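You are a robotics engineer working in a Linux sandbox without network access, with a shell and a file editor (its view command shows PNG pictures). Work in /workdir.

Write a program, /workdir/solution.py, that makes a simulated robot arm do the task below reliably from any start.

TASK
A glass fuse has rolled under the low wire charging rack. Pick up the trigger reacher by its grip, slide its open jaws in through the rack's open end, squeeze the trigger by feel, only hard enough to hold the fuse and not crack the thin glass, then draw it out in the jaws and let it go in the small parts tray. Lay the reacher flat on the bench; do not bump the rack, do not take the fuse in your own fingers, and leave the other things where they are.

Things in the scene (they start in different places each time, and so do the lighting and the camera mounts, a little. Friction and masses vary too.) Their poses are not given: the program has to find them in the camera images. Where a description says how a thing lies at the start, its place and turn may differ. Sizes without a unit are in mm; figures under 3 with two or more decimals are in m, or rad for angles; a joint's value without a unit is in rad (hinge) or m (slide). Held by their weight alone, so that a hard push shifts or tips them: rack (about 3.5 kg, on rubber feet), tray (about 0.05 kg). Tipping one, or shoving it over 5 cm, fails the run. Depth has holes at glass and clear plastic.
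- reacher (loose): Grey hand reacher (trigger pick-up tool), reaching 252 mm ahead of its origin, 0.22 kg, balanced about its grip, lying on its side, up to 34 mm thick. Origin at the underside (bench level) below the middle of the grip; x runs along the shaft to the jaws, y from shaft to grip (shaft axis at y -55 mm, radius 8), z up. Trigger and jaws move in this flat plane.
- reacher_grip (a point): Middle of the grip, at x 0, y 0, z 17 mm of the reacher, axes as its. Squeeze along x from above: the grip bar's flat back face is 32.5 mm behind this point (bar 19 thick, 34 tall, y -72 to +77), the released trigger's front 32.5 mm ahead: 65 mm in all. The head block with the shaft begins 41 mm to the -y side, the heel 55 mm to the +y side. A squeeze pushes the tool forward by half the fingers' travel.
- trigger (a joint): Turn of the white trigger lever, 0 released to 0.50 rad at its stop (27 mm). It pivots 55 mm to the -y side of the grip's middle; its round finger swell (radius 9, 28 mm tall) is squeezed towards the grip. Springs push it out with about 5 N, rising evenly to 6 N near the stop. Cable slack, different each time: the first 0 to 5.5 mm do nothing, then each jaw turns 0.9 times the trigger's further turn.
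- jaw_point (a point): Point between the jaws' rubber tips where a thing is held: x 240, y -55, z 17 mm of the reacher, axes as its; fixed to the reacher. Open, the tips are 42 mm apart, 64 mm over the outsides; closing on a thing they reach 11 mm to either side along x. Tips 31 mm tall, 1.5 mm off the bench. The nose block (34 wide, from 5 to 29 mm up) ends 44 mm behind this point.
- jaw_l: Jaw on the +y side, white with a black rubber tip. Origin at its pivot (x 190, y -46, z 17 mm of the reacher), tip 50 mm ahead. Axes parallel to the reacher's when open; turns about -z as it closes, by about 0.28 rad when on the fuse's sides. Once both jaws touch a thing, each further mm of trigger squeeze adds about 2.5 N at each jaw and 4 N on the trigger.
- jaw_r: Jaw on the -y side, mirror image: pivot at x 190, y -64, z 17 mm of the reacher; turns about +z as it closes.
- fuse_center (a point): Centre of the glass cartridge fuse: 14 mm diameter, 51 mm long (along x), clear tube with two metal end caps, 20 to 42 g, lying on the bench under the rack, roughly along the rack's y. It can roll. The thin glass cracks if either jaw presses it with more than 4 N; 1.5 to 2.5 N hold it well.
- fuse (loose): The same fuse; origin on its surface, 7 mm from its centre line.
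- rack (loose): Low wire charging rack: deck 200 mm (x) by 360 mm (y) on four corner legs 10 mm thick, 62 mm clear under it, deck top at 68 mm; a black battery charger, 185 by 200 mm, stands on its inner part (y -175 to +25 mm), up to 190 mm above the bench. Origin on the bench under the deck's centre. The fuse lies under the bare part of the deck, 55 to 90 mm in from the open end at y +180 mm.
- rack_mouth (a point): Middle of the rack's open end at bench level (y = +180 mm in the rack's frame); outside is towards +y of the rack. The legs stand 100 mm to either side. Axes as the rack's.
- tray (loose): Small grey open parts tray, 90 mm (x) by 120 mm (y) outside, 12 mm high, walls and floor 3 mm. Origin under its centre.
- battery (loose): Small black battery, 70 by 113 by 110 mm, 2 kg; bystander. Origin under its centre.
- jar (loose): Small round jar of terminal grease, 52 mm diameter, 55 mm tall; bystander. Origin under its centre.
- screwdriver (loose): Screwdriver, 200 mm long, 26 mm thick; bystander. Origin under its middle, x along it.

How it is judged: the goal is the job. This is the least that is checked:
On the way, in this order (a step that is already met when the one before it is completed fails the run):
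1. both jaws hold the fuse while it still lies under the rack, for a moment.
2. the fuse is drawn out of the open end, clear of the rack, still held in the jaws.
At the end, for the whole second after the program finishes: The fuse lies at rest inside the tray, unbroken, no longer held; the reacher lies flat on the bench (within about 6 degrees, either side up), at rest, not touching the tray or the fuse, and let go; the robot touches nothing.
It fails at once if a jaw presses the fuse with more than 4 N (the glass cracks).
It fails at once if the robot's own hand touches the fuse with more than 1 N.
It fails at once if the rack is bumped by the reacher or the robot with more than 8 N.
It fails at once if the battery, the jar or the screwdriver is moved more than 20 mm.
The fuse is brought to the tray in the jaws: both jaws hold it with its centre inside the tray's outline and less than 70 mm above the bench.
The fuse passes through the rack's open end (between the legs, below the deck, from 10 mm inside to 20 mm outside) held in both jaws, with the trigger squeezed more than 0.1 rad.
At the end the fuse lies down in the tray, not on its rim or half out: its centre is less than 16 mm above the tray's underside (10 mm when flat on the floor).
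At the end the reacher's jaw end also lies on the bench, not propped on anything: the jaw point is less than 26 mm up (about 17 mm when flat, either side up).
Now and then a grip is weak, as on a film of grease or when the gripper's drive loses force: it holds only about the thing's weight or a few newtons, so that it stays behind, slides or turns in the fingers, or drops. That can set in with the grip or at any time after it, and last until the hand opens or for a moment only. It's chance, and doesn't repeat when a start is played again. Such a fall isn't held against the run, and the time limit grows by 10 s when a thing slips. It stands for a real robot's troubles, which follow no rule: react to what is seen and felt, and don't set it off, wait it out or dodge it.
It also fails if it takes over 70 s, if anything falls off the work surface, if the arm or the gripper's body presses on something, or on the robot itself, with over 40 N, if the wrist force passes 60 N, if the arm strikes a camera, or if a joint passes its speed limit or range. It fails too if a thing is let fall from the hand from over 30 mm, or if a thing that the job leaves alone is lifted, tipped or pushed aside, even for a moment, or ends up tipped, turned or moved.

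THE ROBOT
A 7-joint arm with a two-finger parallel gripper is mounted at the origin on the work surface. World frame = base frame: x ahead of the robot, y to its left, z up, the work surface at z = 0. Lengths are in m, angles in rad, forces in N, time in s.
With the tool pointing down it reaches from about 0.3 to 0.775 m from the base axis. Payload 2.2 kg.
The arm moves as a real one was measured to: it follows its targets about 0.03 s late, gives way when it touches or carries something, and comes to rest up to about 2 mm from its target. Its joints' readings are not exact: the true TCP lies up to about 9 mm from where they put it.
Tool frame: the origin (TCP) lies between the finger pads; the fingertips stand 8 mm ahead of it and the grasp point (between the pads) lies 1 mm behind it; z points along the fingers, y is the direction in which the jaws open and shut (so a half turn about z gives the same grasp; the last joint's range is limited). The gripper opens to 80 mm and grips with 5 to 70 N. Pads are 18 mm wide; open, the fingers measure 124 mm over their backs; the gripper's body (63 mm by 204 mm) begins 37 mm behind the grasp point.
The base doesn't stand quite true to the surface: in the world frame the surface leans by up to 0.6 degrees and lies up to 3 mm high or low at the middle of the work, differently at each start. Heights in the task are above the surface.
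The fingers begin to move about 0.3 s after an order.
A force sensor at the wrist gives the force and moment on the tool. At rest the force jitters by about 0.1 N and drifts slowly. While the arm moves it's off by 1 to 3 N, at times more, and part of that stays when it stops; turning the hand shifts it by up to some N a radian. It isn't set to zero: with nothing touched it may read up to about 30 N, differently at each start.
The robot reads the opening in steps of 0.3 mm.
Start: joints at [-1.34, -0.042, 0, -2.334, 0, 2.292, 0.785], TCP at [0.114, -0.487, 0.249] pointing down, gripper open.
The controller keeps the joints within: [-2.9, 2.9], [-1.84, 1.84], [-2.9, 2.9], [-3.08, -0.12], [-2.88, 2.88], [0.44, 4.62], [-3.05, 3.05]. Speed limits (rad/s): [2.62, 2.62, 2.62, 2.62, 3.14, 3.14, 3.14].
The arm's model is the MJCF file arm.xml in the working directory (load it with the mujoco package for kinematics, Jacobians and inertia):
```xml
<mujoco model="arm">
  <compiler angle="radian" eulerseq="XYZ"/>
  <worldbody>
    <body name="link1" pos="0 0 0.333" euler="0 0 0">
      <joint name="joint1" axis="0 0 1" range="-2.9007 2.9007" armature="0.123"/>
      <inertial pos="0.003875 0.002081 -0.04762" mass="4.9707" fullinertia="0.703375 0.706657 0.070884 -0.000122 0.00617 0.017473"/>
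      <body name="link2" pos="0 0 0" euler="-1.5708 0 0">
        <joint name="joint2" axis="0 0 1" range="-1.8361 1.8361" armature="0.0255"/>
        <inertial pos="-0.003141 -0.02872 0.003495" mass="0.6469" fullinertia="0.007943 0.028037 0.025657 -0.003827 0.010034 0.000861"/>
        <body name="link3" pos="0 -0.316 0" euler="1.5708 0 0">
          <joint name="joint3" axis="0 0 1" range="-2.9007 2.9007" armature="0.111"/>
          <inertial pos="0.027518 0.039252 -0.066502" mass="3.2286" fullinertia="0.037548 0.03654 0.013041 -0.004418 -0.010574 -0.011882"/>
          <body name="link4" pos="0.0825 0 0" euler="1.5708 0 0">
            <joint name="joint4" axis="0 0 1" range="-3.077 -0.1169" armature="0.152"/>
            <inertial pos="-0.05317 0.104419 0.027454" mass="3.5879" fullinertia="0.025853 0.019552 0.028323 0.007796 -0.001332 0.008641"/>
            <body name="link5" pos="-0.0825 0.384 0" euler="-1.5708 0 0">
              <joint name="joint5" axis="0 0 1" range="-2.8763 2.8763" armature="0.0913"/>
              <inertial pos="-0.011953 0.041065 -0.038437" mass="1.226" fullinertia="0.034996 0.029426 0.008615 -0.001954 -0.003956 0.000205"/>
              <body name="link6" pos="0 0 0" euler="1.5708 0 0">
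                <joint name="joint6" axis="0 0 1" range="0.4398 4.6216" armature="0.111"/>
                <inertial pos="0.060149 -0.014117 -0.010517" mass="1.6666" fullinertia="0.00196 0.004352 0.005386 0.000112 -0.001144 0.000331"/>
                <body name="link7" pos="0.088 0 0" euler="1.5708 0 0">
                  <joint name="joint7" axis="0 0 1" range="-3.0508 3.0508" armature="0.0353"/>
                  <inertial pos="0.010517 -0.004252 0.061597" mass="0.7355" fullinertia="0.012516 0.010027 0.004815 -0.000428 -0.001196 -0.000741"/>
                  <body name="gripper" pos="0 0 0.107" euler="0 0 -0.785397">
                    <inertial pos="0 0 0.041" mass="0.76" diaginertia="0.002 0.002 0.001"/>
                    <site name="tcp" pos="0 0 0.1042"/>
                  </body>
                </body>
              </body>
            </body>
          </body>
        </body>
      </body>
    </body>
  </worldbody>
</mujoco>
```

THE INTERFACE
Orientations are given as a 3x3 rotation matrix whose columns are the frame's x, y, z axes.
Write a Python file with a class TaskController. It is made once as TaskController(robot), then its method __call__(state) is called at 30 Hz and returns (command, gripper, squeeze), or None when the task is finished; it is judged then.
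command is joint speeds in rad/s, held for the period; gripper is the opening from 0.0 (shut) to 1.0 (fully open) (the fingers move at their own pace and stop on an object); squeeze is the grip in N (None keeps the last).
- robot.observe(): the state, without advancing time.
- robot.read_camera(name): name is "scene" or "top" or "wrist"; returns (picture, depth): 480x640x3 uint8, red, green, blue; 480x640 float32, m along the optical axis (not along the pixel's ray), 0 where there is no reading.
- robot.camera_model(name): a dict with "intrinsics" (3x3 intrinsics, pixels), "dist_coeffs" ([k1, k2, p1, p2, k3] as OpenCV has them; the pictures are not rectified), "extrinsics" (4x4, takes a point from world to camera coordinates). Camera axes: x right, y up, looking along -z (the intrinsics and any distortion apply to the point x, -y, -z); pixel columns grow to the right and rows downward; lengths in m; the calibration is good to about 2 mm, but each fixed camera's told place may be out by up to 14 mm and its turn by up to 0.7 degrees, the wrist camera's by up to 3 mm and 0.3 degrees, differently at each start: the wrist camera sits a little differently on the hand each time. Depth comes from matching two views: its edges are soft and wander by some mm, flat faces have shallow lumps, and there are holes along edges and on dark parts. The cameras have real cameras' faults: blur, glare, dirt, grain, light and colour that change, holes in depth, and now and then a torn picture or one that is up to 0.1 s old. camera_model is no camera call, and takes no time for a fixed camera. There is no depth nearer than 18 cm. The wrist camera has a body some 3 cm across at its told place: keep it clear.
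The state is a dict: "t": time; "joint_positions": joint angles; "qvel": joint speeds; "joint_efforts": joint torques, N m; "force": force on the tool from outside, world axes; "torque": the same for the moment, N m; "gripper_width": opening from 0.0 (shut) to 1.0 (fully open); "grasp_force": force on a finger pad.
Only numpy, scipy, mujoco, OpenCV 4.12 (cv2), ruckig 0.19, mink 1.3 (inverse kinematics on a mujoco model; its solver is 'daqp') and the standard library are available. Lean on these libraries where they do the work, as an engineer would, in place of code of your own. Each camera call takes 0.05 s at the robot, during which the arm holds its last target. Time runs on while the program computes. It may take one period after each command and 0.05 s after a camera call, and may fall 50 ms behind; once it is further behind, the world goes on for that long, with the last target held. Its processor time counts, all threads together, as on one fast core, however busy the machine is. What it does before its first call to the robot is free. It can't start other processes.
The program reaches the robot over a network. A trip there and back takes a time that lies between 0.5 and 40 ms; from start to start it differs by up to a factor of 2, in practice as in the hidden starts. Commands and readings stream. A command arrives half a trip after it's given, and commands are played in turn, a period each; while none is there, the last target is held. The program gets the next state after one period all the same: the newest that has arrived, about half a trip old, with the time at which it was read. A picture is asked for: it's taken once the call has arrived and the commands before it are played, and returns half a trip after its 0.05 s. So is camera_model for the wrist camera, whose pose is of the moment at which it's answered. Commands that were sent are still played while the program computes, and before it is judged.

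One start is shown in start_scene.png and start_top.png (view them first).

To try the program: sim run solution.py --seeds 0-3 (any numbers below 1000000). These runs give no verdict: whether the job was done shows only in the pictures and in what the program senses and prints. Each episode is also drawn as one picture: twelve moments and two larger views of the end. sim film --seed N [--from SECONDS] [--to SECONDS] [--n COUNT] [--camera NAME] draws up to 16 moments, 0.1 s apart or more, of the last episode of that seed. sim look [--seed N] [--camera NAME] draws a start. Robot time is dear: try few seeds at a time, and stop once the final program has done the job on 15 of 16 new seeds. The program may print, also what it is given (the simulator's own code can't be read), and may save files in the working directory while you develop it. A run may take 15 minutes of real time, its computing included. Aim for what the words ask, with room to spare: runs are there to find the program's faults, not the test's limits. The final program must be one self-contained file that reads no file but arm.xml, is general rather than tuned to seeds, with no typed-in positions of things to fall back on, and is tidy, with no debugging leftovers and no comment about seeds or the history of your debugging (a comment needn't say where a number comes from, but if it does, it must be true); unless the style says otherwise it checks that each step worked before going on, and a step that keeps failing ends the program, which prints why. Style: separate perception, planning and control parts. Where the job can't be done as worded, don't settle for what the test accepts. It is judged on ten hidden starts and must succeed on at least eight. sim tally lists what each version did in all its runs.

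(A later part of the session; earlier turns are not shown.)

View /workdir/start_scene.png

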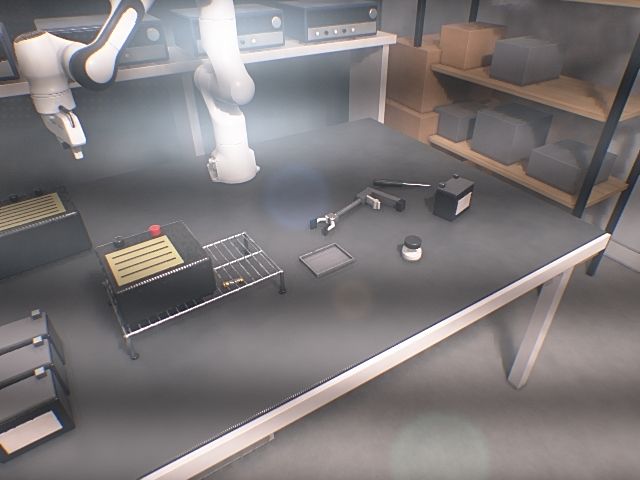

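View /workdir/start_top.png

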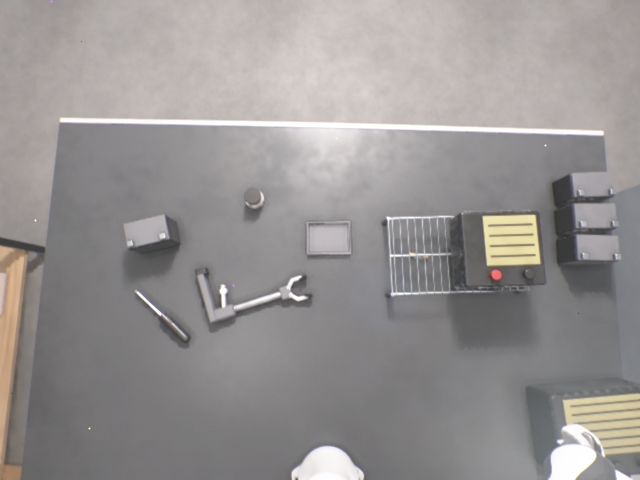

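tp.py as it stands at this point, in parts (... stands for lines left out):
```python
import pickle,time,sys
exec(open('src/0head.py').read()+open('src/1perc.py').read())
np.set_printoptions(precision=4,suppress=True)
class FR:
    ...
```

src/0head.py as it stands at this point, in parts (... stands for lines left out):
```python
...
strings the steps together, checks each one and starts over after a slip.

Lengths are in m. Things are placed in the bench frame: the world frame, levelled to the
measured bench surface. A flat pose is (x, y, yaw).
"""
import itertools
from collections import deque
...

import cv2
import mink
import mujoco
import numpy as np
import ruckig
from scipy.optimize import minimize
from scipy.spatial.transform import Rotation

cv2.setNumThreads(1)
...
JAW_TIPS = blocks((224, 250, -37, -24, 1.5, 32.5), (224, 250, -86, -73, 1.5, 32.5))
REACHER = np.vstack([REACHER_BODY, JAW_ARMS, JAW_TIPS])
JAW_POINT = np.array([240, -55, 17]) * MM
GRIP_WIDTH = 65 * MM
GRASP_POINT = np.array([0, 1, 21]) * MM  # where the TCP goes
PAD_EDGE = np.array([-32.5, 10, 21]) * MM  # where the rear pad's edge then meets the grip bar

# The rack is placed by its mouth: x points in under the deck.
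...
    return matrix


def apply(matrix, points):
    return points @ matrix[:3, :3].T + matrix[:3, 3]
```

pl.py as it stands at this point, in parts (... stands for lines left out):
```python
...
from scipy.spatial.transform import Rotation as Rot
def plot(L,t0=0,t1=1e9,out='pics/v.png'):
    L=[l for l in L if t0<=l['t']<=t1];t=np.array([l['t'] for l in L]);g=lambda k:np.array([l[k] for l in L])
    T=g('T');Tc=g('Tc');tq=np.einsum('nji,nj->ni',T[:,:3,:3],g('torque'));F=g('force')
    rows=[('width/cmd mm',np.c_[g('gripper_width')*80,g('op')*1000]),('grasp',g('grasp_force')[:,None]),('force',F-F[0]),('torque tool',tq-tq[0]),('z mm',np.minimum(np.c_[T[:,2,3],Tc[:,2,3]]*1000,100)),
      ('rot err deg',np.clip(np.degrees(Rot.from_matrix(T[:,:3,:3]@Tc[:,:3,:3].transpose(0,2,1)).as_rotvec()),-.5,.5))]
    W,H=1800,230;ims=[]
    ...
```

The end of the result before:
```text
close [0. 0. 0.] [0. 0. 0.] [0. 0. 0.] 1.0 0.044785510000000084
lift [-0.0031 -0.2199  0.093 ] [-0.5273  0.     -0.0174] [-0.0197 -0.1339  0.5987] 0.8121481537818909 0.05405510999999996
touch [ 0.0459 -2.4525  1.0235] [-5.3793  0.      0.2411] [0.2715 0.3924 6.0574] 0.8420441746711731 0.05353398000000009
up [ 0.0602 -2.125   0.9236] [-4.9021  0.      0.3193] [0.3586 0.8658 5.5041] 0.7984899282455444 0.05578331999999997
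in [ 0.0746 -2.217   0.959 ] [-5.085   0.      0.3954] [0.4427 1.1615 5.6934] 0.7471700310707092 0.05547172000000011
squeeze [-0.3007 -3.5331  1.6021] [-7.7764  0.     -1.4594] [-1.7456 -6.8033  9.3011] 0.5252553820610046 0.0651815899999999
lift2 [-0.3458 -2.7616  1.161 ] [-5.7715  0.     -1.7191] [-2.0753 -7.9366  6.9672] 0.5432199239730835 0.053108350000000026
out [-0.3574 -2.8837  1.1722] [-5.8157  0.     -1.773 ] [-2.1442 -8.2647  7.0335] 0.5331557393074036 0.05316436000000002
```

```bash
cd /workdir; python pl.py data/e4.pkl 11 14.5; for s in $(seq 13 36); do sim look --seed $s --camera top >/dev/null; done; python -c "
import cv2,numpy as np
ims=[cv2.imread(f'pics/look_{s}.png')[130:380,90:570] for s in range(13,37)]
for s,i in enumerate(ims): cv2.putText(i,str(s+13),(5,20),0,.7,(0,0,255),2)
cv2.imwrite('pics/m.png',np.vstack([np.hstack(ims[i*4:i*4+4]) for i in range(6)]))"
```

View /workdir/pics/v.png

View /workdir/pics/m.png

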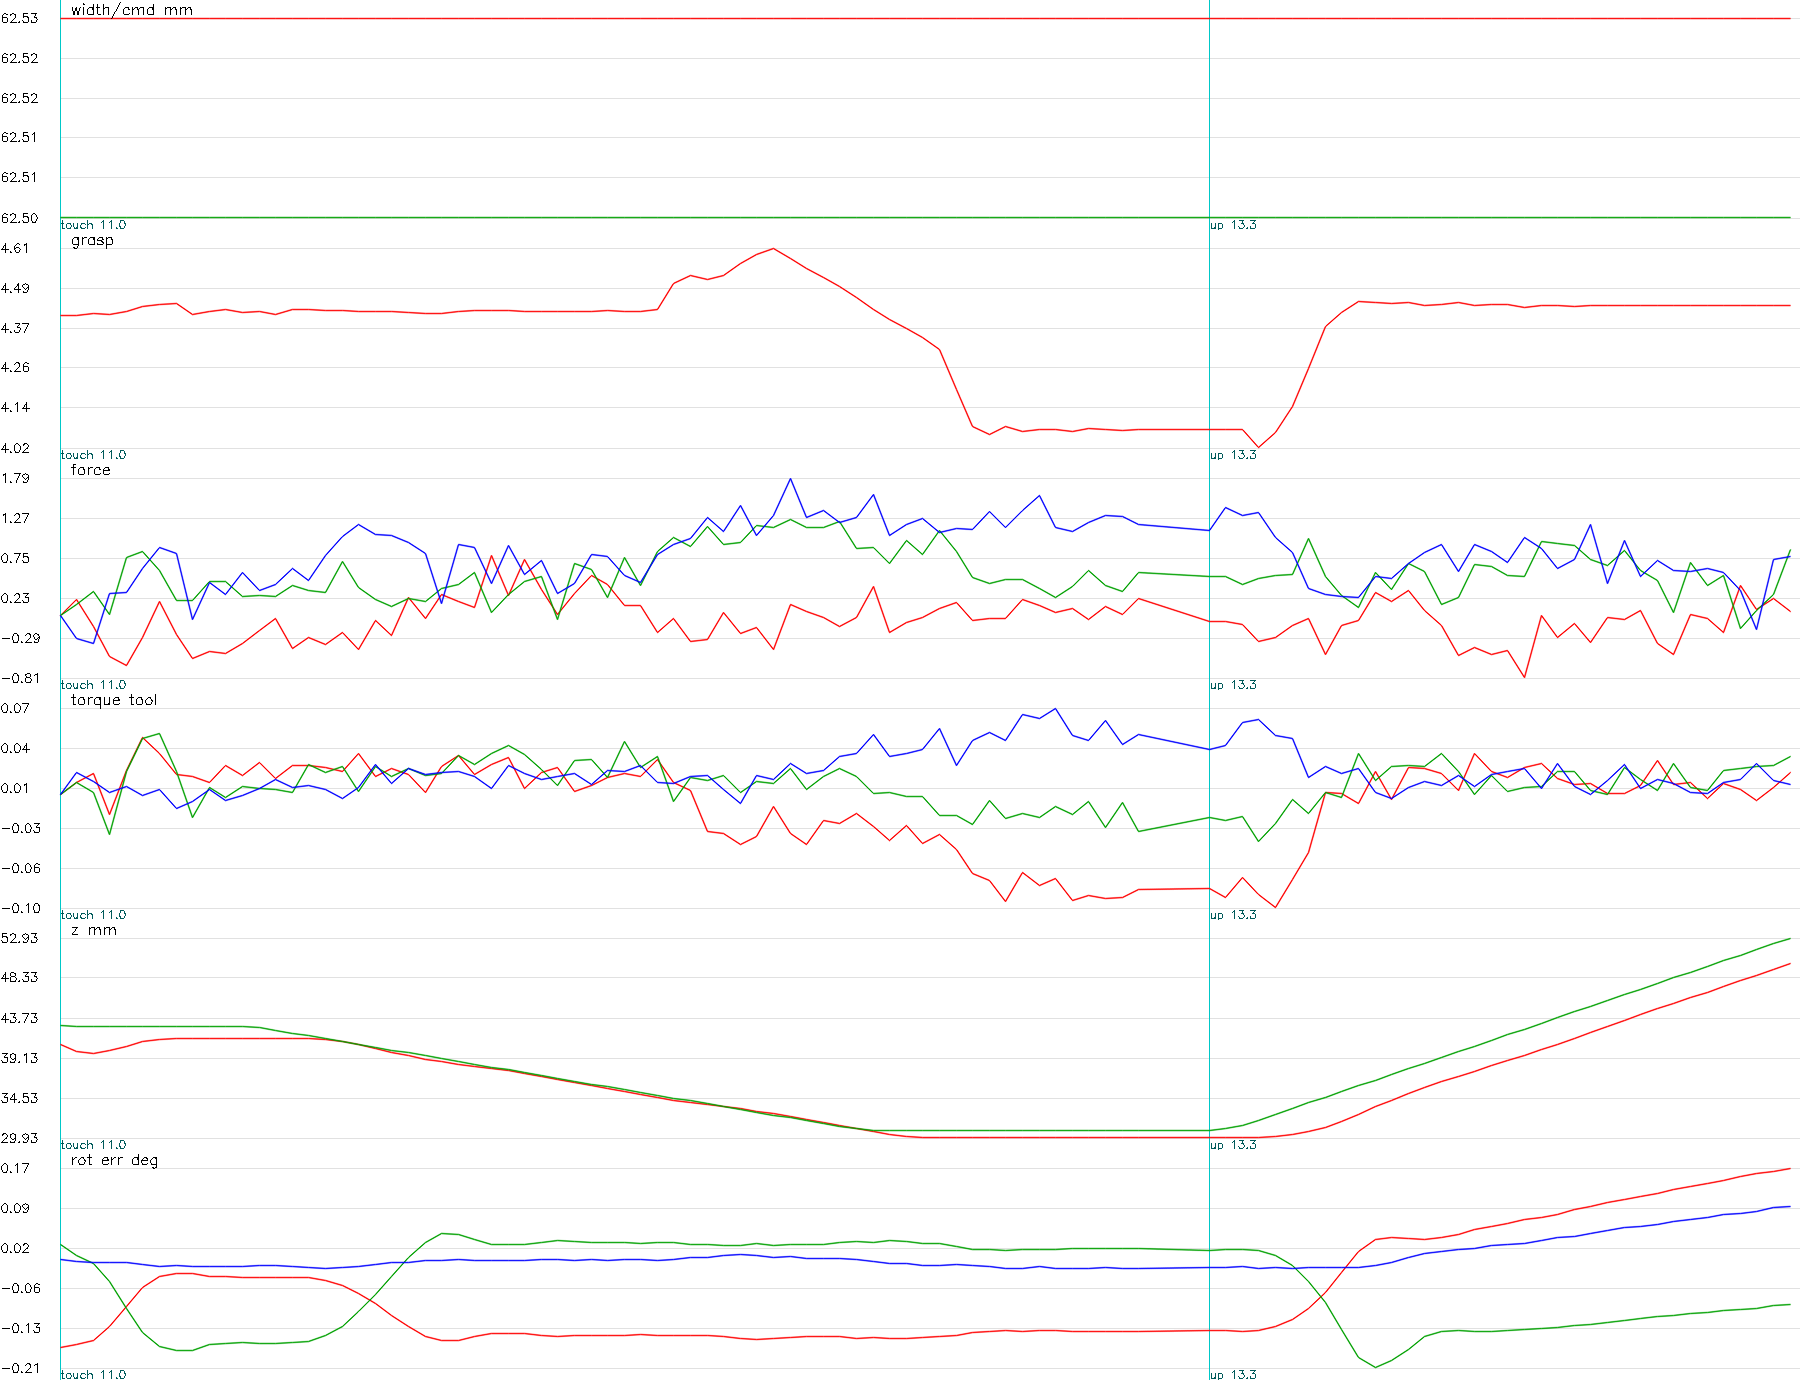

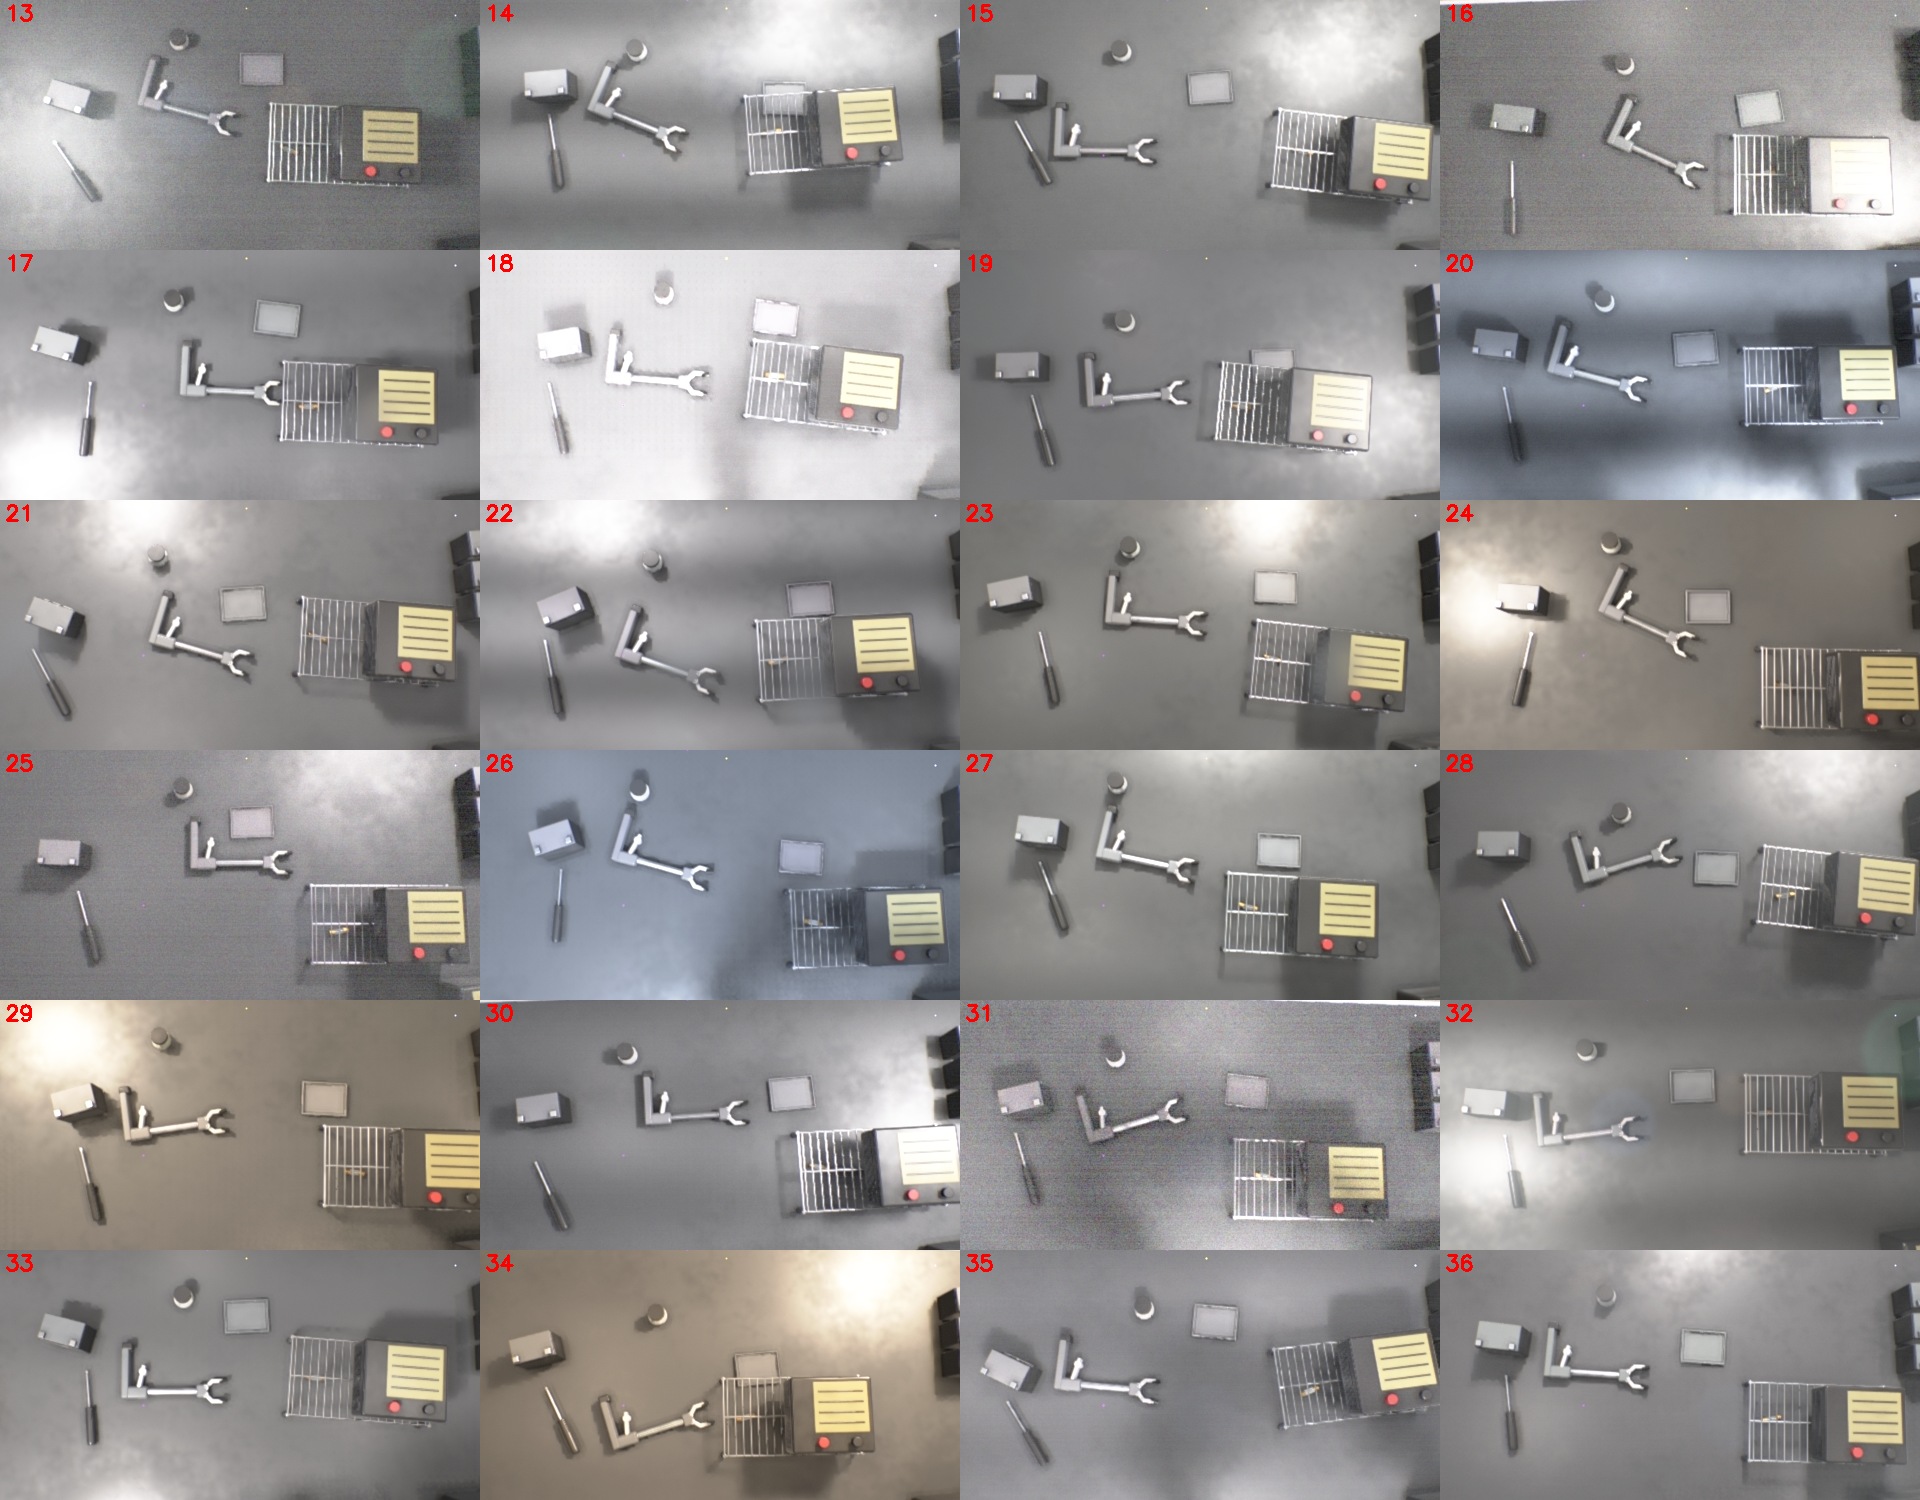

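```bash
cd /workdir; python - <<'E'
s=open('src/1perc.py').read()
s=s.replace('''def brass(view, xy):''','''def low_lying(low, level):
    """Cue: something above `low` but no higher than the tray; undecided where taller things hide the bench."""
    def cue(view, xy):
        hidden = cv2.dilate(((view.height > 18 * MM) | (view.height < -0.5)).astype(np.uint8), np.ones((7, 7)))
        raised = cv2.blur(view.height, (3, 3)) > low * MM
        return view.plan_view((raised - 0.5) * (hidden == 0), xy, level * MM)
    return cue


def brass(view, xy):''')
s=s.replace("standing(1.8, 16, 7)","low_lying(1.8, 7)").replace("standing(5, 16, 10)","low_lying(5, 10)")
s=s.replace("standing(20, 45, 30)","standing(20, 52, 30)").replace("standing(14, 45, 19)","standing(14, 48, 19)")
s=s.replace("8 * MM, REACHER)], 0.0,","8 * MM, REACHER)], 0.35,").replace("25 * MM, RACK)], 0.0,","25 * MM, RACK)], 0.15,").replace("8 * MM)], 0.0, 4","8 * MM)], 0.15, 4").replace("FUSE)], 0.0,","FUSE)], 0.25,")
s=s.replace('''def find_bystanders(''','''def reacher_stance(view, pose):
    """The stance of the reacher at a flat pose, tilted if its top faces show that it lies on something."""
    spots = np.array([[-23, -55, 34], [-23, 0, 34], [-20, 66, 34], [15, -55, 33], [179, -55, 29]]) * MM
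    patch = Grid([-3 * MM] * 2, np.full(2, 3 * MM), 1 * MM).centres()
    rises = np.array([np.median(view.plan_view(view.height, from_frame(pose, spot[:2] + patch), spot[2])) - spot[2]
                      for spot in spots])
    seen = (rises > -4 * MM) & (rises < 20 * MM)
    lift = pitch = roll = 0.0
    if seen.sum() >= 4 and rises[seen].max() > 4 * MM:
        x, y = (spots[:, :2] - JAW_POINT[:2]).T
        lift, pitch, roll = np.linalg.lstsq(np.c_[np.ones(len(x)), -x, y][seen], rises[seen], rcond=None)[0]
    return np.r_[from_frame(pose, JAW_POINT[:2]), lift, pose[2], pitch, roll]


def find_bystanders(''')
s=s.replace("blocks((-length / 2, length / 2, -width / 2, width / 2, 0, top / MM))","blocks((-length / 2 - 3, length / 2 + 3, -width / 2 - 3, width / 2 + 3, 0, top / MM))")
s+='''@dataclass
class Scene:
    """Where the things are, in the bench frame."""
    bench: np.ndarray = None
    rack: np.ndarray = None
    tray: np.ndarray = None
    fuse: np.ndarray = None
    reacher: np.ndarray = None
    bystanders: tuple = ()

    def in_tray(self, fuse):
        return outline_distance(TRAY_FLOOR, to_frame(self.tray, fuse[:2])) < -8 * MM

    def depth_under_rack(self, xy):
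        """How far in from the open end a place is, or None if it is not at the rack."""
        x, y = to_frame(self.rack, xy)
        return x if abs(y) < 0.1 and x > -0.04 else None


'''
open('src/1perc.py','w').write(s)
s=open('src/0head.py').read()
s=s.replace("A flat pose is (x, y, yaw).\n","""A flat pose is (x, y, yaw). A stance of the reacher is (x, y, lift, yaw,
pitch, roll): its jaw point's place and height above where it is when lying flat, and its turn,
with pitch positive nose down.
""")
s=s.replace("GRIP_WIDTH = 65 * MM\n","GRIP_WIDTH = 65 * MM\nTRIGGER_PIVOT, SWELL_CENTRE, SWELL_RADIUS = np.array([10, -55]) * MM, np.array([23.5, 0]) * MM, 9 * MM\n")
open('src/0head.py','w').write(s)
E
cat > src/2plan.py <<'E'
# ======================================================================================
# Planning
# ======================================================================================

X, Y, LIFT, YAW, PITCH, ROLL = range(6)

# The tool's axes in the reacher's: fingers down, closing along the shaft, camera on the heel's side.
TOOL_DOWN = np.array([[0, 1, 0], [1, 0, 0], [0, 0, -1.0]])
GRASP = transform(TOOL_DOWN, GRASP_POINT)


def stance_poses(stances):
    """The reacher's pose in the bench frame at each stance."""
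    stances = np.atleast_2d(stances)
    poses = np.tile(np.eye(4), (len(stances), 1, 1))
    poses[:, :3, :3] = Rotation.from_euler("ZYX", stances[:, YAW:]).as_matrix()
    poses[:, :3, 3] = stances[:, :YAW] + [0, 0, JAW_POINT[2]] - poses[:, :3, :3] @ JAW_POINT
    return poses


def stance_of(pose):
    return np.r_[apply(pose, JAW_POINT) - [0, 0, JAW_POINT[2]], Rotation.from_matrix(pose[:3, :3]).as_euler("ZYX")]


def changed(stance, lift=None, back=0.0, swing=0.0):
    """A stance at another height, drawn back along its shaft and swung about the jaw point."""
    result = stance.copy()
    result[:LIFT] -= back * heading(stance[YAW])
    result[YAW] += swing
    if lift is not None:
        result[LIFT], result[ROLL] = lift, 0.0
    return result


def rolling_table():
    """The reacher's turn in the fingers against their opening.

    As the trigger turns, its round swell rolls along the front pad without sliding, which
    levers the reacher round the rear pad's edge: some 25 mm sideways at the jaws.
    """
    widths, turns = [], []
    for angle in np.linspace(0.5, 0, 11):
        swell = from_frame(np.r_[TRIGGER_PIVOT, angle], SWELL_CENTRE - TRIGGER_PIVOT)
        arm = swell - PAD_EDGE[:2]
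        turns.append(-(swell[1] + SWELL_RADIUS * angle) / (arm[0] + SWELL_RADIUS))
        widths.append(from_frame([0, 0, turns[-1]], arm)[0] + SWELL_RADIUS)
    return widths, turns


ROLLING = rolling_table()


def tool_in_reacher(width):
    """The tool's pose in the reacher's frame when the fingers hold it at an opening."""
    width = min(width, GRIP_WIDTH)
    turn = Rotation.from_euler("z", -np.interp(width, *ROLLING)).as_matrix()
    from_edge = GRASP_POINT - PAD_EDGE - [(GRIP_WIDTH - width) / 2, 0, 0]
    return transform(turn @ TOOL_DOWN, PAD_EDGE + turn @ from_edge)


def outline_points(shape, spacing):
    """Points along the bottom and top edges of a shape's blocks."""
    points = []
    for x0, x1, y0, y1, z0, z1 in shape:
        xs, ys = (np.linspace(a, b, int(np.ceil((b - a) / spacing)) + 1) for a, b in ((x0, x1), (y0, y1)))
        points += [(x, y, z) for x in xs for y in ys for z in (z0, z1) if x in (x0, x1) or y in (y0, y1)]
    return np.array(points)


def hand_points(width, pose):
    """Points on the gripper's body, the wrist camera and the fingers, for a tool pose."""
    half = width / 2 / MM
    shape = blocks((-32, 32, -102, 102, -100, -38), (58, 94, -24, 12, -103, -67),
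                   (-10, 10, half, half + 22, -38, 8), (-10, 10, -half - 22, -half, -38, 8))
    return apply(pose, outline_points(shape, 26 * MM))


TOOL_BODY = outline_points(np.array([GRIP_BAR, HEEL, HEAD, SHAFT, NOSE]), 17 * MM)
CLOSED_JAWS = blocks((194, 224, -82, -28, 11, 23), (226, 251, -78, -32, 1.5, 32.5), (214, 266, -62, -48, 0, 14))
OPEN_HAND = hand_points(80 * MM, GRASP)
EMPTY = np.vstack([TOOL_BODY, outline_points(np.vstack([JAW_ARMS, JAW_TIPS]), 15 * MM),
                   hand_points(62 * MM, tool_in_reacher(62 * MM))])
LADEN = np.vstack([TOOL_BODY, outline_points(CLOSED_JAWS, 15 * MM), hand_points(44 * MM, tool_in_reacher(44 * MM))])


def way_length(a, b):
    """The longest way that any part of the reacher goes between stances."""
    change = np.asarray(b) - a
    return np.linalg.norm(change[..., :YAW], axis=-1) + 0.25 * np.linalg.norm(change[..., YAW:], axis=-1)


class Obstacles:
    """Things to keep clear of, each given as (shape, flat pose, how much it matters)."""
    MARGIN = 20 * MM

    def __init__(self, things):
        rows = [np.r_[from_frame(pose, block[[0, 2]] / 2 + block[[1, 3]] / 2), block[4:].mean(),
                      (block[1::2] - block[::2]) / 2, heading(pose[2]), weight]
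                for shape, pose, weight in things for block in shape]
        self.rows = np.array(rows, np.float32)

    def gaps(self, body, poses):
        """Least distance from the body's points to each block, for each pose; large where far."""
        points = (body @ poses[:, :3, :3].transpose(0, 2, 1) + poses[:, None, :3, 3]).astype(np.float32)
        x, y, z = np.moveaxis(points, 2, 0).copy()
        low, high = points.min((0, 1)) - self.MARGIN, points.max((0, 1)) + self.MARGIN
        gaps = np.ones((len(poses), len(self.rows)))
        for k, (cx, cy, cz, hx, hy, hz, c, s, _) in enumerate(self.rows.tolist()):
            ex, ey = abs(c) * hx + abs(s) * hy, abs(s) * hx + abs(c) * hy
            if cx - ex > high[0] or cx + ex < low[0] or cy - ey > high[1] or cy + ey < low[1] or cz + hz < low[2]:
                continue
            dx = np.abs(c * (x - cx) + s * (y - cy)) - hx
            dy = np.abs(c * (y - cy) - s * (x - cx)) - hy
            dz = np.abs(z - cz) - hz
            outside = np.sqrt(np.maximum(dx, 0) ** 2 + np.maximum(dy, 0) ** 2 + np.maximum(dz, 0) ** 2)
            gaps[:, k] = (outside + np.minimum(np.maximum(np.maximum(dx, dy), dz), 0)).min(1)
        return gaps

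    def risk(self, body, stances):
        """For each stance, the price in seconds of coming near things or the ends of the arm's reach."""
        poses = stance_poses(stances)
        nearness = np.maximum(1 - self.gaps(body, poses) / self.MARGIN, 0)
        radius = np.linalg.norm(poses[:, :2, 3], axis=1)
        stretch = np.maximum(np.maximum(radius - 0.72, 0.36 - radius), 0) / 0.05
        return 40 * (nearness ** 3 @ self.rows[:, -1] + stretch ** 3)


class Planner:
    """Chooses the reacher's stances and the routes between them.

    A route rises, draws back along the shaft, crosses over at some height and does the same
    in reverse at its goal. Low routes are preferred, so that a slip does little harm.
    """
    LIFTS = np.array([9, 14, 19]) * MM
    CRUISES = np.array([40, 75, 135]) * MM
    BACKS = np.array([0, 35, 70, 120, 180]) * MM
    SWINGS = np.radians([0, -14, 14])
    OUTSIDE = 55 * MM
    HOVER = 8 * MM

    def __init__(self, scene):
        self.scene = scene
        self.fixed = [(RACK, scene.rack, 1.0), (TRAY_WALLS, scene.tray, 0.3)]
        self.fixed += [(shape, pose, 1.0) for shape, pose in scene.bystanders]

    def obstacles(self, with_fuse):
        return Obstacles(self.fixed + [(FUSE, self.scene.fuse, 0.2)] * with_fuse)

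    def hand_gap(self, stance):
        """The room round the open hand as it comes down to grip the reacher."""
        stances = [changed(stance, stance[LIFT] + rise) for rise in np.linspace(0, 0.12, 7)]
        return self.obstacles(True).gaps(OPEN_HAND, stance_poses(stances)).min()

    def way_out(self, stance):
        """How far to draw back from a stance so that the jaws are well outside the rack's open end."""
        depth = self.scene.depth_under_rack(stance[:LIFT])
        if depth is None:
            return 0.0
        return (depth + self.OUTSIDE) / max(np.cos(stance[YAW] - self.scene.rack[2]), 0.5)

    def to_fuse(self, start):
        fuse = self.scene.fuse
        along = start[YAW] + wrap(fuse[2] - start[YAW], np.pi)
        goals = [(np.r_[fuse[:2], self.HOVER, along + np.radians(turn), np.radians(pitch), 0],
                  (turn / 8) ** 2 + (pitch - 4) / 6)
                 for turn in (0, -6, 6, -12, 12, -20, 20, -30, 30) for pitch in (4, 7)]
        return self.route(start, goals, EMPTY, self.obstacles(True), self.way_out(start), self.way_out)

    def to_tray(self, start):
        goals = [(np.r_[from_frame(self.scene.tray, [x * MM, y * MM]), TRAY_FLOOR[0, 5] + self.HOVER - 2 * MM,
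                        start[YAW] + np.radians(turn), np.radians(pitch), 0],
                  np.hypot(x, y) / 25 + abs(np.radians(pitch) - start[PITCH]) * 10)
                 for x in (-15, 0, 15) for y in (-12, 0, 12) for turn in range(-50, 51, 10) for pitch in (4, 7, 10)]
        return self.route(start, goals, LADEN, self.obstacles(False), self.way_out(start))

    def to_rest(self, start):
        places = [np.r_[from_frame(start[[X, Y, YAW]], [-back, side]), 4 * MM, start[YAW] + turn, 0, 0]
                  for back in np.arange(0, 0.31, 0.05) for side in np.arange(-0.25, 0.26, 0.05)
                  for turn in np.radians([-25, 0, 25])]
        solid = Obstacles(self.fixed + [(TRAY_SOLID, self.scene.tray, 1.0), (FUSE, self.scene.fuse, 1.0),
                                        (blocks((-20, 360, -110, 110, 0, 62)), self.scene.rack, 1.0)])
        goals = zip(places, solid.risk(np.vstack([EMPTY, OPEN_HAND]), places))
        return self.route(start, list(goals), EMPTY, self.obstacles(True))

    def legs(self, stance, least_back):
        """Ways of leaving a stance, as lists of stances."""
        legs = []
        for lift, back, swing in itertools.product(self.LIFTS, least_back + self.BACKS, self.SWINGS):
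            if back > 0 or swing == 0:
                lift = max(lift, stance[LIFT])
                leg = [stance, changed(stance, lift), changed(stance, lift, back, swing)]
                legs += [leg] + [leg + [changed(leg[-1], cruise)] for cruise in self.CRUISES]
        return legs

    @staticmethod
    def duration(a, b):
        length = way_length(a, b)
        return (length > 1e-6) * 0.4 + length / 0.2 + 6 * np.abs((b - a)[..., LIFT]) + 2 * np.abs((b - a)[..., YAW])

    def route(self, start, goals, body, obstacles, start_back=0.0, goal_back=lambda stance: 0.0):
        """The cheapest route to any of the goals, which are given as (stance, price)."""
        stances = np.array([stance for stance, _ in goals])
        prices = np.array([price for _, price in goals])
        floors = obstacles.risk(body, stances)
        order = np.argsort(prices + 2 * floors + self.duration(start, stances))
        _, first_of_each_yaw = np.unique(stances[order, YAW].round(3), return_index=True)
        chosen = order[np.unique(np.r_[0, 1, np.sort(first_of_each_yaw)[:4]])]

        known = {}

        def risk(stances):
            total = 0.0
            for a, b in itertools.pairwise(stances):
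                key = a.tobytes() + b.tobytes()
                if key not in known:
                    steps = int(np.ceil(way_length(a, b) / (10 * MM) - 1e-3))
                    known[key] = obstacles.risk(body, np.linspace(a, b, steps + 1)).max() if steps > 0 else 0.0
                total += known[key]
            return total

        def lower_bounds(legs):
            padded = np.array([leg + leg[-1:] * (4 - len(leg)) for leg in legs])
            return padded[:, -1], self.duration(padded[:, :-1], padded[:, 1:]).sum(1) + [risk(leg[:2]) for leg in legs]

        leaving, arriving, arrival_prices = self.legs(start, start_back), [], []
        for k in chosen:
            legs = self.legs(stances[k], goal_back(stances[k]))
            arriving += legs
            arrival_prices += [prices[k] + floors[k]] * len(legs)
        (exits, exit_costs), (entries, entry_costs) = lower_bounds(leaving), lower_bounds(arriving)
        costs = exit_costs[:, None] + entry_costs + arrival_prices + self.duration(exits[:, None], entries)

        # Lazy search: the risk of a part of a route is worked out only once that route looks best.
        priced, best, best_cost = set(), None, np.inf
        for _ in range(900):
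            i, j = np.unravel_index(costs.argmin(), costs.shape)
            if costs[i, j] >= best_cost:
                break
            if ("leaving", i) not in priced:
                priced.add(("leaving", i))
                costs[i] += risk(leaving[i][1:])
            elif ("arriving", j) not in priced:
                priced.add(("arriving", j))
                costs[:, j] += risk(arriving[j][1:])
            else:
                cost, costs[i, j] = costs[i, j] + risk([exits[i], entries[j]]), np.inf
                if cost < best_cost:
                    best, best_cost = leaving[i] + arriving[j][::-1], cost
        if best is None:
            raise StepFailed("no route was found")
        self.gap = min(obstacles.gaps(body, stance_poses(np.linspace(a, b, 20))).min()
                       for a, b in itertools.pairwise(best[1:]))
        self.cost = best_cost
        if self.gap < 0:
            raise StepFailed("there is no clear route")
        return [b for a, b in itertools.pairwise(best) if way_length(a, b) > 1e-4]


E
cat >> src/3ctrl.py <<'E'
class HeldReacher:
    """Moves the reacher in the hand from stance to stance and works its trigger."""
    CARRY_WIDTH = 62.5 * MM  # the trigger just off its rest, so that its spring loads the pads
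    FUSE_SQUEEZE = 3.2  # N on the trigger over its spring's: 2 N at each jaw

    def __init__(self, arm, camera, mount, bench):
        self.arm, self.camera, self.bench, self.from_tool = arm, camera, bench, np.linalg.inv(mount)
        self.width = arm.width()
        self.stance = stance_of(np.linalg.inv(bench) @ arm.tool_pose() @ np.linalg.inv(tool_in_reacher(self.width)))
        self.least_force = 3.0
        self.remember_grip()

    def seen_from_camera(self):
        return self.from_tool @ np.linalg.inv(tool_in_reacher(self.width))

    def remember_grip(self):
        self.tracker = GripTracker(self.camera, self.camera.picture(), self.seen_from_camera())

    def check_grip(self):
        """Looks whether the reacher still sits in the fingers as it did; a second picture confirms a slip."""
        for _ in range(2):
            shift, match = self.tracker.locate(self.camera.picture(), self.seen_from_camera())
            moved = np.linalg.norm(apply(shift, JAW_POINT) - JAW_POINT)
            self.seen = shift, match
            if match > 0.3 and moved < 12 * MM:
                return
        raise StepFailed(f"the reacher has slipped in the fingers (by {moved / MM:.0f} mm, match {match:.2f})")

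    def step(self):
        """One period of keeping the reacher at its stance, whatever the fingers' opening."""
        if self.arm.mean("grasp_force", 3) < self.least_force:
            raise StepFailed("the grip has gone slack")
        self.width += np.clip(0.4 * (self.arm.width(1) - self.width), -0.7 * MM, 0.7 * MM)
        pose = self.bench @ stance_poses(self.stance)[0] @ tool_in_reacher(self.width)
        yield from self.arm.step(self.arm.solve(pose, 2))

    def wait(self, seconds):
        for _ in range(round(seconds / DT)):
            yield from self.step()

    def move(self, goal, speed=0.25, acceleration=0.6):
        start, length, resting = self.stance, max(way_length(self.stance, goal), 1e-4), self.arm.mean("force")
        for (done,) in timed([0.0], [length], speed, acceleration):
            self.stance = start + (goal - start) * done / length
            yield from self.step()
            if np.linalg.norm(self.arm.mean("force") - resting) > 6.5:
                raise StepFailed("the reacher or the hand has run into something")

    def travel(self, route):
        for stance in route:
            along_shaft = abs(heading(stance[YAW] + np.pi / 2) @ (stance - self.stance)[:LIFT]) < 0.03
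            yield from self.move(stance, 0.15 if along_shaft else 0.25)
            self.check_grip()

    def feel_down(self, lowest):
        """Lowers the jaws until they touch, which shows in the pads' force or the wrist's moment."""
        def feel(count):
            return self.arm.mean("grasp_force", count), self.arm.mean("torque", 2 * count) @ across

        across = np.r_[heading(self.stance[YAW] + np.pi / 2), 0]
        yield from self.wait(0.4)
        free_force, free_moment = feel(3)
        while self.stance[LIFT] > lowest:
            self.stance = self.stance - np.eye(6)[LIFT] * 9 * MM * DT
            yield from self.step()
            force, moment = feel(2)
            if abs(force - free_force) > 0.06 or moment < free_moment - 0.04:
                return True
        return False

    def ramp_fingers(self, width, speed):
        while abs(self.arm.opening - width) > 1e-6:
            self.arm.opening += np.clip(width - self.arm.opening, -speed * DT, speed * DT)
            yield from self.step()

    def squeeze_fuse(self):
        """Closes the jaws until the trigger stiffens; the gripper's force limit then holds it there."""
        arm = self.arm
        arm.squeeze = 8.0
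        yield from self.ramp_fingers(50.5 * MM, 16 * MM)
        yield from self.ramp_fingers(48 * MM, 5 * MM)
        spring = arm.mean("grasp_force", 2)
        while arm.mean("grasp_force", 2) < spring + 1.2:
            if arm.width() < 39 * MM:
                raise StepFailed("the jaws have closed on nothing")
            if arm.width() - arm.opening > 6 * MM:
                raise StepFailed("the fingers cannot pull the trigger")
            arm.opening -= 5 * MM * DT
            yield from self.step()
        arm.opening = arm.width(1) - 2 * MM
        yield from self.wait(0.5)
        arm.squeeze = spring + self.FUSE_SQUEEZE
        yield from self.wait(0.6)
        self.least_force = spring + 1.2
        self.remember_grip()

    def open_jaws(self, width):
        self.least_force = 3.0
        self.arm.opening = max(self.arm.opening, self.width - 1 * MM)
        yield from self.ramp_fingers(width, 18 * MM)
        yield from self.wait(0.45)
        self.remember_grip()


E
python - <<'E'
s=open('/workdir/src/1perc.py').read()
s=s.replace('''    def pixels(self''','''    def picture(self):
        return self.robot.read_camera(self.name)[0]

    def pixels(self''')
open('/workdir/src/1perc.py','w').write(s)
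E
cat > src/4task.py <<'E'
# ======================================================================================
# The task
# ======================================================================================

class TaskController:
    TRIES = 4

    def __init__(self, robot):
        self.arm = Arm(robot.observe())
        self.camera = Camera(robot, "wrist")
        self.mount = np.linalg.inv(self.arm.tool_pose()) @ self.camera.first_pose
        self.scene = Scene()
        self.held = None
        self.program = self.run()

    def __call__(self, state):
        self.arm.history.append(state)
        return next(self.program, None)

    def say(self, text):
        print(f"{self.arm.time:5.1f} s: {text}")

    def run(self):
        for tries_left in range(self.TRIES, -1, -1):
            try:
                views = yield from self.survey()
                delivered = self.scene.in_tray(self.scene.fuse)
                if delivered and self.reacher_is_put_away():
                    self.say("done: the fuse lies in the tray and the reacher on the bench")
                    return
                if not tries_left:
                    break
                yield from self.pick_up_reacher(views)
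                if not delivered:
                    yield from self.take_fuse()
                    yield from self.put_fuse_in_tray()
                yield from self.put_reacher_away()
            except StepFailed as failure:
                self.say(f"failed: {failure}")
                yield from self.recover()
        self.say("giving up: the steps keep failing")

    # ---- Looking ----

    def look_from(self, xy, height, yaw):
        """Takes a view with the camera above a place, looking nearly straight down."""
        rotation = Rotation.from_euler("ZX", [yaw, 0.28]).as_matrix() @ TOOL_DOWN
        yield from self.arm.swing_to(transform(rotation, np.r_[xy, height] - rotation @ self.mount[:3, 3]))
        yield from self.arm.wait(0.25)
        return self.camera.look()

    def look_at_fuse(self, guess):
        """A close view from the side from which the deck's middle wire does not hide the fuse."""
        rack = self.scene.rack
        x, y = to_frame(rack, guess[:2])
        return (yield from self.look_from(from_frame(rack, [x - 0.03, y + np.copysign(0.05, y)]), 0.33, rack[2]))

    def survey(self):
        """Finds the rack, the tray and the fuse, and the reacher roughly. Returns the views."""
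        scene = self.scene
        overview = yield from self.look_from(WORK_AREA.mean(0), 0.58, -np.pi / 2)
        if scene.tray is None:
            scene.rack = RACK_TEMPLATE.search([overview])
            bare_deck = from_frame(scene.rack, [0.075, 0])
            try:
                guess = FUSE_TEMPLATE.search([overview], around(bare_deck, 0.11))
            except StepFailed:
                guess = bare_deck
            close = yield from self.look_at_fuse(guess)
            scene.rack = RACK_TEMPLATE.refine([close], scene.rack)
            tray = TRAY_TEMPLATE.search([overview, close])
            over_tray = yield from self.look_from(tray[:2], 0.33, scene.rack[2])
            scene.tray = TRAY_TEMPLATE.search([over_tray], around(tray, 0.13))
            scene.fuse = FUSE_TEMPLATE.search([close], around(bare_deck, 0.11))
            views = [overview, close, over_tray]
        else:
            over_tray = yield from self.look_from(scene.tray[:2], 0.33, scene.rack[2])
            scene.tray = TRAY_TEMPLATE.search([over_tray], around(scene.tray, 0.13))
            views = [overview, over_tray]
            scene.fuse = yield from self.find_fuse_again(overview, over_tray)
        scene.reacher = reacher_stance(overview, REACHER_TEMPLATE.search([overview]))
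        return views

    def find_fuse_again(self, overview, over_tray):
        try:
            fuse = FUSE_TEMPLATE.search([over_tray], around(self.scene.tray, 0.08))
            if self.scene.in_tray(fuse):
                return fuse
        except StepFailed:
            pass
        try:
            guess = FUSE_TEMPLATE.search([overview])
        except StepFailed:
            guess = self.scene.fuse
        close = yield from self.look_at_fuse(guess)
        return FUSE_TEMPLATE.search([close], around(guess, 0.16))

    def reacher_is_put_away(self):
        stance = self.scene.reacher
        gap = Obstacles([(TRAY_SOLID, self.scene.tray, 1.0)]).gaps(EMPTY, stance_poses(stance)).min()
        return gap > 3 * MM and stance[LIFT] < 6 * MM and np.abs(stance[PITCH:]).max() < np.radians(4)

    # ---- Doing ----

    def pick_up_reacher(self, views):
        scene, arm = self.scene, self.arm
        pose = np.r_[stance_poses(scene.reacher)[0, :2, 3], scene.reacher[YAW]]
        view = yield from self.look_from(from_frame(pose, [0.04, -0.01]), 0.31, pose[2])
        pose = REACHER_TEMPLATE.refine([view], pose)
        scene.bench, scene.reacher = view.bench, reacher_stance(view, pose)
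        scene.bystanders = find_bystanders(views + [view], [(REACHER, pose), (RACK, scene.rack),
                                                            (TRAY_SOLID, scene.tray), (FUSE, scene.fuse)])
        self.planner = Planner(scene)
        self.gap = self.planner.hand_gap(scene.reacher)
        if self.gap < 0:
            raise StepFailed("there is no room for the hand at the grip")
        grasp = scene.bench @ stance_poses(scene.reacher)[0] @ GRASP
        yield from arm.line_to(raised(grasp, 0.12), 0.4, 2.0)
        yield from arm.line_to(grasp, 0.2, 0.7)
        arm.opening, arm.squeeze = 66.5 * MM, 9.0
        yield from arm.wait(0.25)
        arm.opening = HeldReacher.CARRY_WIDTH
        yield from arm.wait(0.7)
        if arm.mean("grasp_force") < 3.0 or abs(arm.width() - arm.opening) > 1.2 * MM:
            raise StepFailed("the fingers did not get a hold on the grip")
        self.held = HeldReacher(arm, self.camera, self.mount, scene.bench)
        self.say("holding the reacher")

    def take_fuse(self):
        held = self.held
        yield from held.travel(self.planner.to_fuse(held.stance))
        if not (yield from held.feel_down(-8 * MM)):
            raise StepFailed("the jaws did not find the bench")
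        self.say(f"touch {held.stance[LIFT] / MM:.1f}")
        yield from held.move(changed(held.stance, held.stance[LIFT] + 2 * MM))
        yield from held.squeeze_fuse()
        self.say(f"holding the fuse with {self.arm.mean('grasp_force'):.1f} N on the trigger")

    def put_fuse_in_tray(self):
        held = self.held
        yield from held.travel(self.planner.to_tray(held.stance))
        yield from held.feel_down(0.0)
        self.say(f"touch {held.stance[LIFT] / MM:.1f}")
        yield from held.move(changed(held.stance, held.stance[LIFT] + 2 * MM))
        yield from held.open_jaws(held.width + 9 * MM)
        self.scene.fuse = held.stance[[X, Y, YAW]]
        self.say("let the fuse go in the tray")
        yield from held.move(changed(held.stance, Planner.LIFTS[-1]))

    def put_reacher_away(self):
        held = self.held
        yield from held.open_jaws(HeldReacher.CARRY_WIDTH)
        yield from held.travel(self.planner.to_rest(held.stance))
        yield from self.let_go()
        self.say("laid the reacher down")

    def let_go(self):
        """Lowers the hand until the reacher rests on something, opens it and takes it away."""
        arm = self.arm
        if self.held is not None:
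            stance = self.held.stance
            flat = np.r_[stance[:LIFT], -2 * MM, stance[YAW], 0, 0]
            yield from arm.line_to(self.scene.bench @ stance_poses(flat)[0] @ tool_in_reacher(self.held.width), 0.04, 0.4)
        self.held = None
        arm.opening, arm.squeeze = arm.MAX_OPENING, 20.0
        yield from arm.wait(0.7)
        pose = arm.tool_pose()
        if pose[2, 3] < 0.15:
            yield from arm.line_to(raised(pose, 0.17 - pose[2, 3]), 0.35, 1.5)

    def recover(self):
        yield from self.let_go()
E
python - <<'E'
s=open('/workdir/src/0head.py').read()
s=s.replace('''def apply(matrix''','''def raised(pose, rise):
    return transform(pose[:3, :3], pose[:3, 3] + [0, 0, rise])


def around(place, reach):
    """The square area of the bench within `reach` of a place."""
    return np.array([place[:2] - reach, place[:2] + reach])


def apply(matrix''')
open('/workdir/src/0head.py','w').write(s)
E
cat > src/dev.py <<'E'


# ---------------- development logging ----------------
import pickle,os,time,traceback
np.set_printoptions(precision=1,suppress=True,linewidth=200)
_Base=TaskController
_S={'tag':'','pics':[],'log':[],'v':1}
class _R:
    def __init__(s,r): s.r=r;s.cm={}
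    def observe(s): return s.r.observe()
    def camera_model(s,n): s.cm[n]=s.r.camera_model(n);s.fresh=True;return s.cm[n]
    def read_camera(s,n):
        im,dp=s.r.read_camera(n);_S['pics'].append(dict(name=n,cm=s.cm[n],im=im,dp=dp if s.fresh else None,tag=_S['tag']+' %.1f'%_S['c'].arm.time,t=_S['c'].arm.time,w=_S['c'].held.width if _S['c'].held else None));s.fresh=False;return im,dp
def _f(st): return np.r_[st[:3]*1000,np.degrees(st[3:])]
def _wrapgen(cls,name):
    f=getattr(cls,name)
    def g(self,*a,**k):
        _S['tag']=name;r=yield from f(self,*a,**k);_S['tag']='';return r
    setattr(cls,name,g)
for _n in ('travel','feel_down','squeeze_fuse','open_jaws'): _wrapgen(HeldReacher,_n)
for _n in ('look_from','let_go'): _wrapgen(_Base,_n)
_route=Planner.route
def _r(self,start,goals,body,obstacles,*a,**k):
    t=time.process_time();r=_route(self,start,goals,body,obstacles,*a,**k)
    p=[start]+r;gap=min(obstacles.gaps(body,stance_poses(np.linspace(a,b,20))).min() for a,b in zip(p,p[1:]))
    print('   route gap %.1f cpu %.2f'%(gap*1000,time.process_time()-t),*[_f(s)[:5].round().astype(int).tolist() for s in r]);return r
Planner.route=_r
_hg=Planner.hand_gap
def _h(self,st):
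    g=_hg(self,st);print('   hand gap %.1f'%(g*1000),_f(st));_S.setdefault('scenes',[]).append(dict(vars(self.scene)));return g
Planner.hand_gap=_h
_loc=GripTracker.locate
def _l(self,*a):
    sh,m=_loc(self,*a);e=Rotation.from_matrix(sh[:3,:3]).as_rotvec();_S.setdefault('trk',[]).append('%.0fs r%.1f y%.1f m%.2f'%(_S['c'].arm.time,np.degrees(e[0]),np.degrees(e[2]),m));return sh,m
GripTracker.locate=_l
_ref=Template.refine
def _t(self,views,pose):
    p=_ref(self,views,pose);_S.setdefault('fit',[]).append('%s %.0f %.0f %.0f (%.2f)'%(self.name,p[0]*1000,p[1]*1000,np.degrees(p[2]),getattr(self,'score',0)));return p
Template.refine=_t
class TaskController(_Base):
    def __init__(s,robot):
        _S['c']=s;s.rr=_R(robot);super().__init__(s.rr)
    def __call__(s,st):
        _S['log'].append(dict(st,tag=_S['tag'],op=s.arm.opening,sq=s.arm.squeeze,qc=s.arm.target))
        try: r=super().__call__(st)
        except Exception: print(traceback.format_exc());r=None
        r=globals().get('_inject',lambda s,r:r)(s,r)
        if r is None or (st['t']>68.5 and not _S.get('saved')):
            _S['saved']=1
            print('   fits:','; '.join(_S.get('fit',[])));print('   trk:','; '.join(_S.get('trk',[])))
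            k=len(os.listdir('data'));f=open(f'data/r{k}.pkl','wb');pickle.dump((_S['log'],_S['pics'],_S.get('scenes')),f);f.close();print('   saved',k)
        return r
E
cat > mk.sh <<'E'
cd /workdir; cat src/0head.py src/1perc.py src/2plan.py src/3ctrl.py src/4task.py > solution.py; cat solution.py src/dev.py > dev.py
E
sh mk.sh
python - <<'E'
s=open('/workdir/pl.py').read()
s=s.replace("    T=g('T');Tc=g('Tc');","""    import mujoco
    m=mujoco.MjModel.from_xml_path('arm.xml');d=mujoco.MjData(m)
    def fk(q):
        d.qpos[:]=q;mujoco.mj_kinematics(m,d);T=np.eye(4);T[:3,:3]=d.site_xmat[0].reshape(3,3);T[:3,3]=d.site_xpos[0];return T
    T=np.array([fk(q) for q in g('joint_positions')]);Tc=np.array([fk(q) for q in g('qc')]);""").replace("g('grasp_force')[:,None]","np.c_[g('grasp_force'),np.minimum(g('sq'),10)]")
open('/workdir/pl.py','w').write(s)
E
cat > tplan.py <<'E'
import pickle,time
from solution import *
np.set_printoptions(precision=1,suppress=True,linewidth=200)
sc=Scene(np.eye(4),np.array([.4495,-.1158,-1.6884]),np.array([.626,-.0465,1.498]),np.array([.455,-.1748,1.598]),np.r_[from_frame(np.array([.49,.367,-1.39]),JAW_POINT[:2]),0,-1.39,0,0],[(blocks((-28,28,-28,28,0,58)),np.array([.70,.188,0]))])
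p=Planner(sc);s=sc.reacher;print(len(EMPTY),p.hand_gap(s))
for f in (p.to_fuse,p.to_tray,p.to_rest):
    t=time.process_time();r=f(s);print(time.process_time()-t,p.gap,p.cost)
    for s in r: print(np.r_[s[:3]*1000,np.degrees(s[3:])])
E
OMP_NUM_THREADS=1 python tplan.py
```

```text
260 1.0
0.0482395699999999 0.010999987833201885 5.906433342915574
[479.1 121.    9.  -79.6   0.    0. ]
[451.9 -60.7   9.  -88.4   4.    0. ]
[ 455.  -174.8    9.   -88.4    4.     0. ]
[ 455.  -174.8    8.   -88.4    4.     0. ]
0.19965450000000007 0.011866742745041847 9.163659864155678
[ 455.  -174.8    9.   -88.4    4.     0. ]
[451.9 -60.7   9.  -88.4   4.    0. ]
[626.  -46.5  40.  -68.4  10.    0. ]
[626.  -46.5   9.  -68.4  10.    0. ]
0.41426191999999995 0.004824131727218628 8.949117161440963
[514.6 -36.7  75.  -68.4   0.    0. ]
[514.6 -36.7   9.  -68.4   0.    0. ]
[514.6 -36.7   4.  -68.4   0.    0. ]
```

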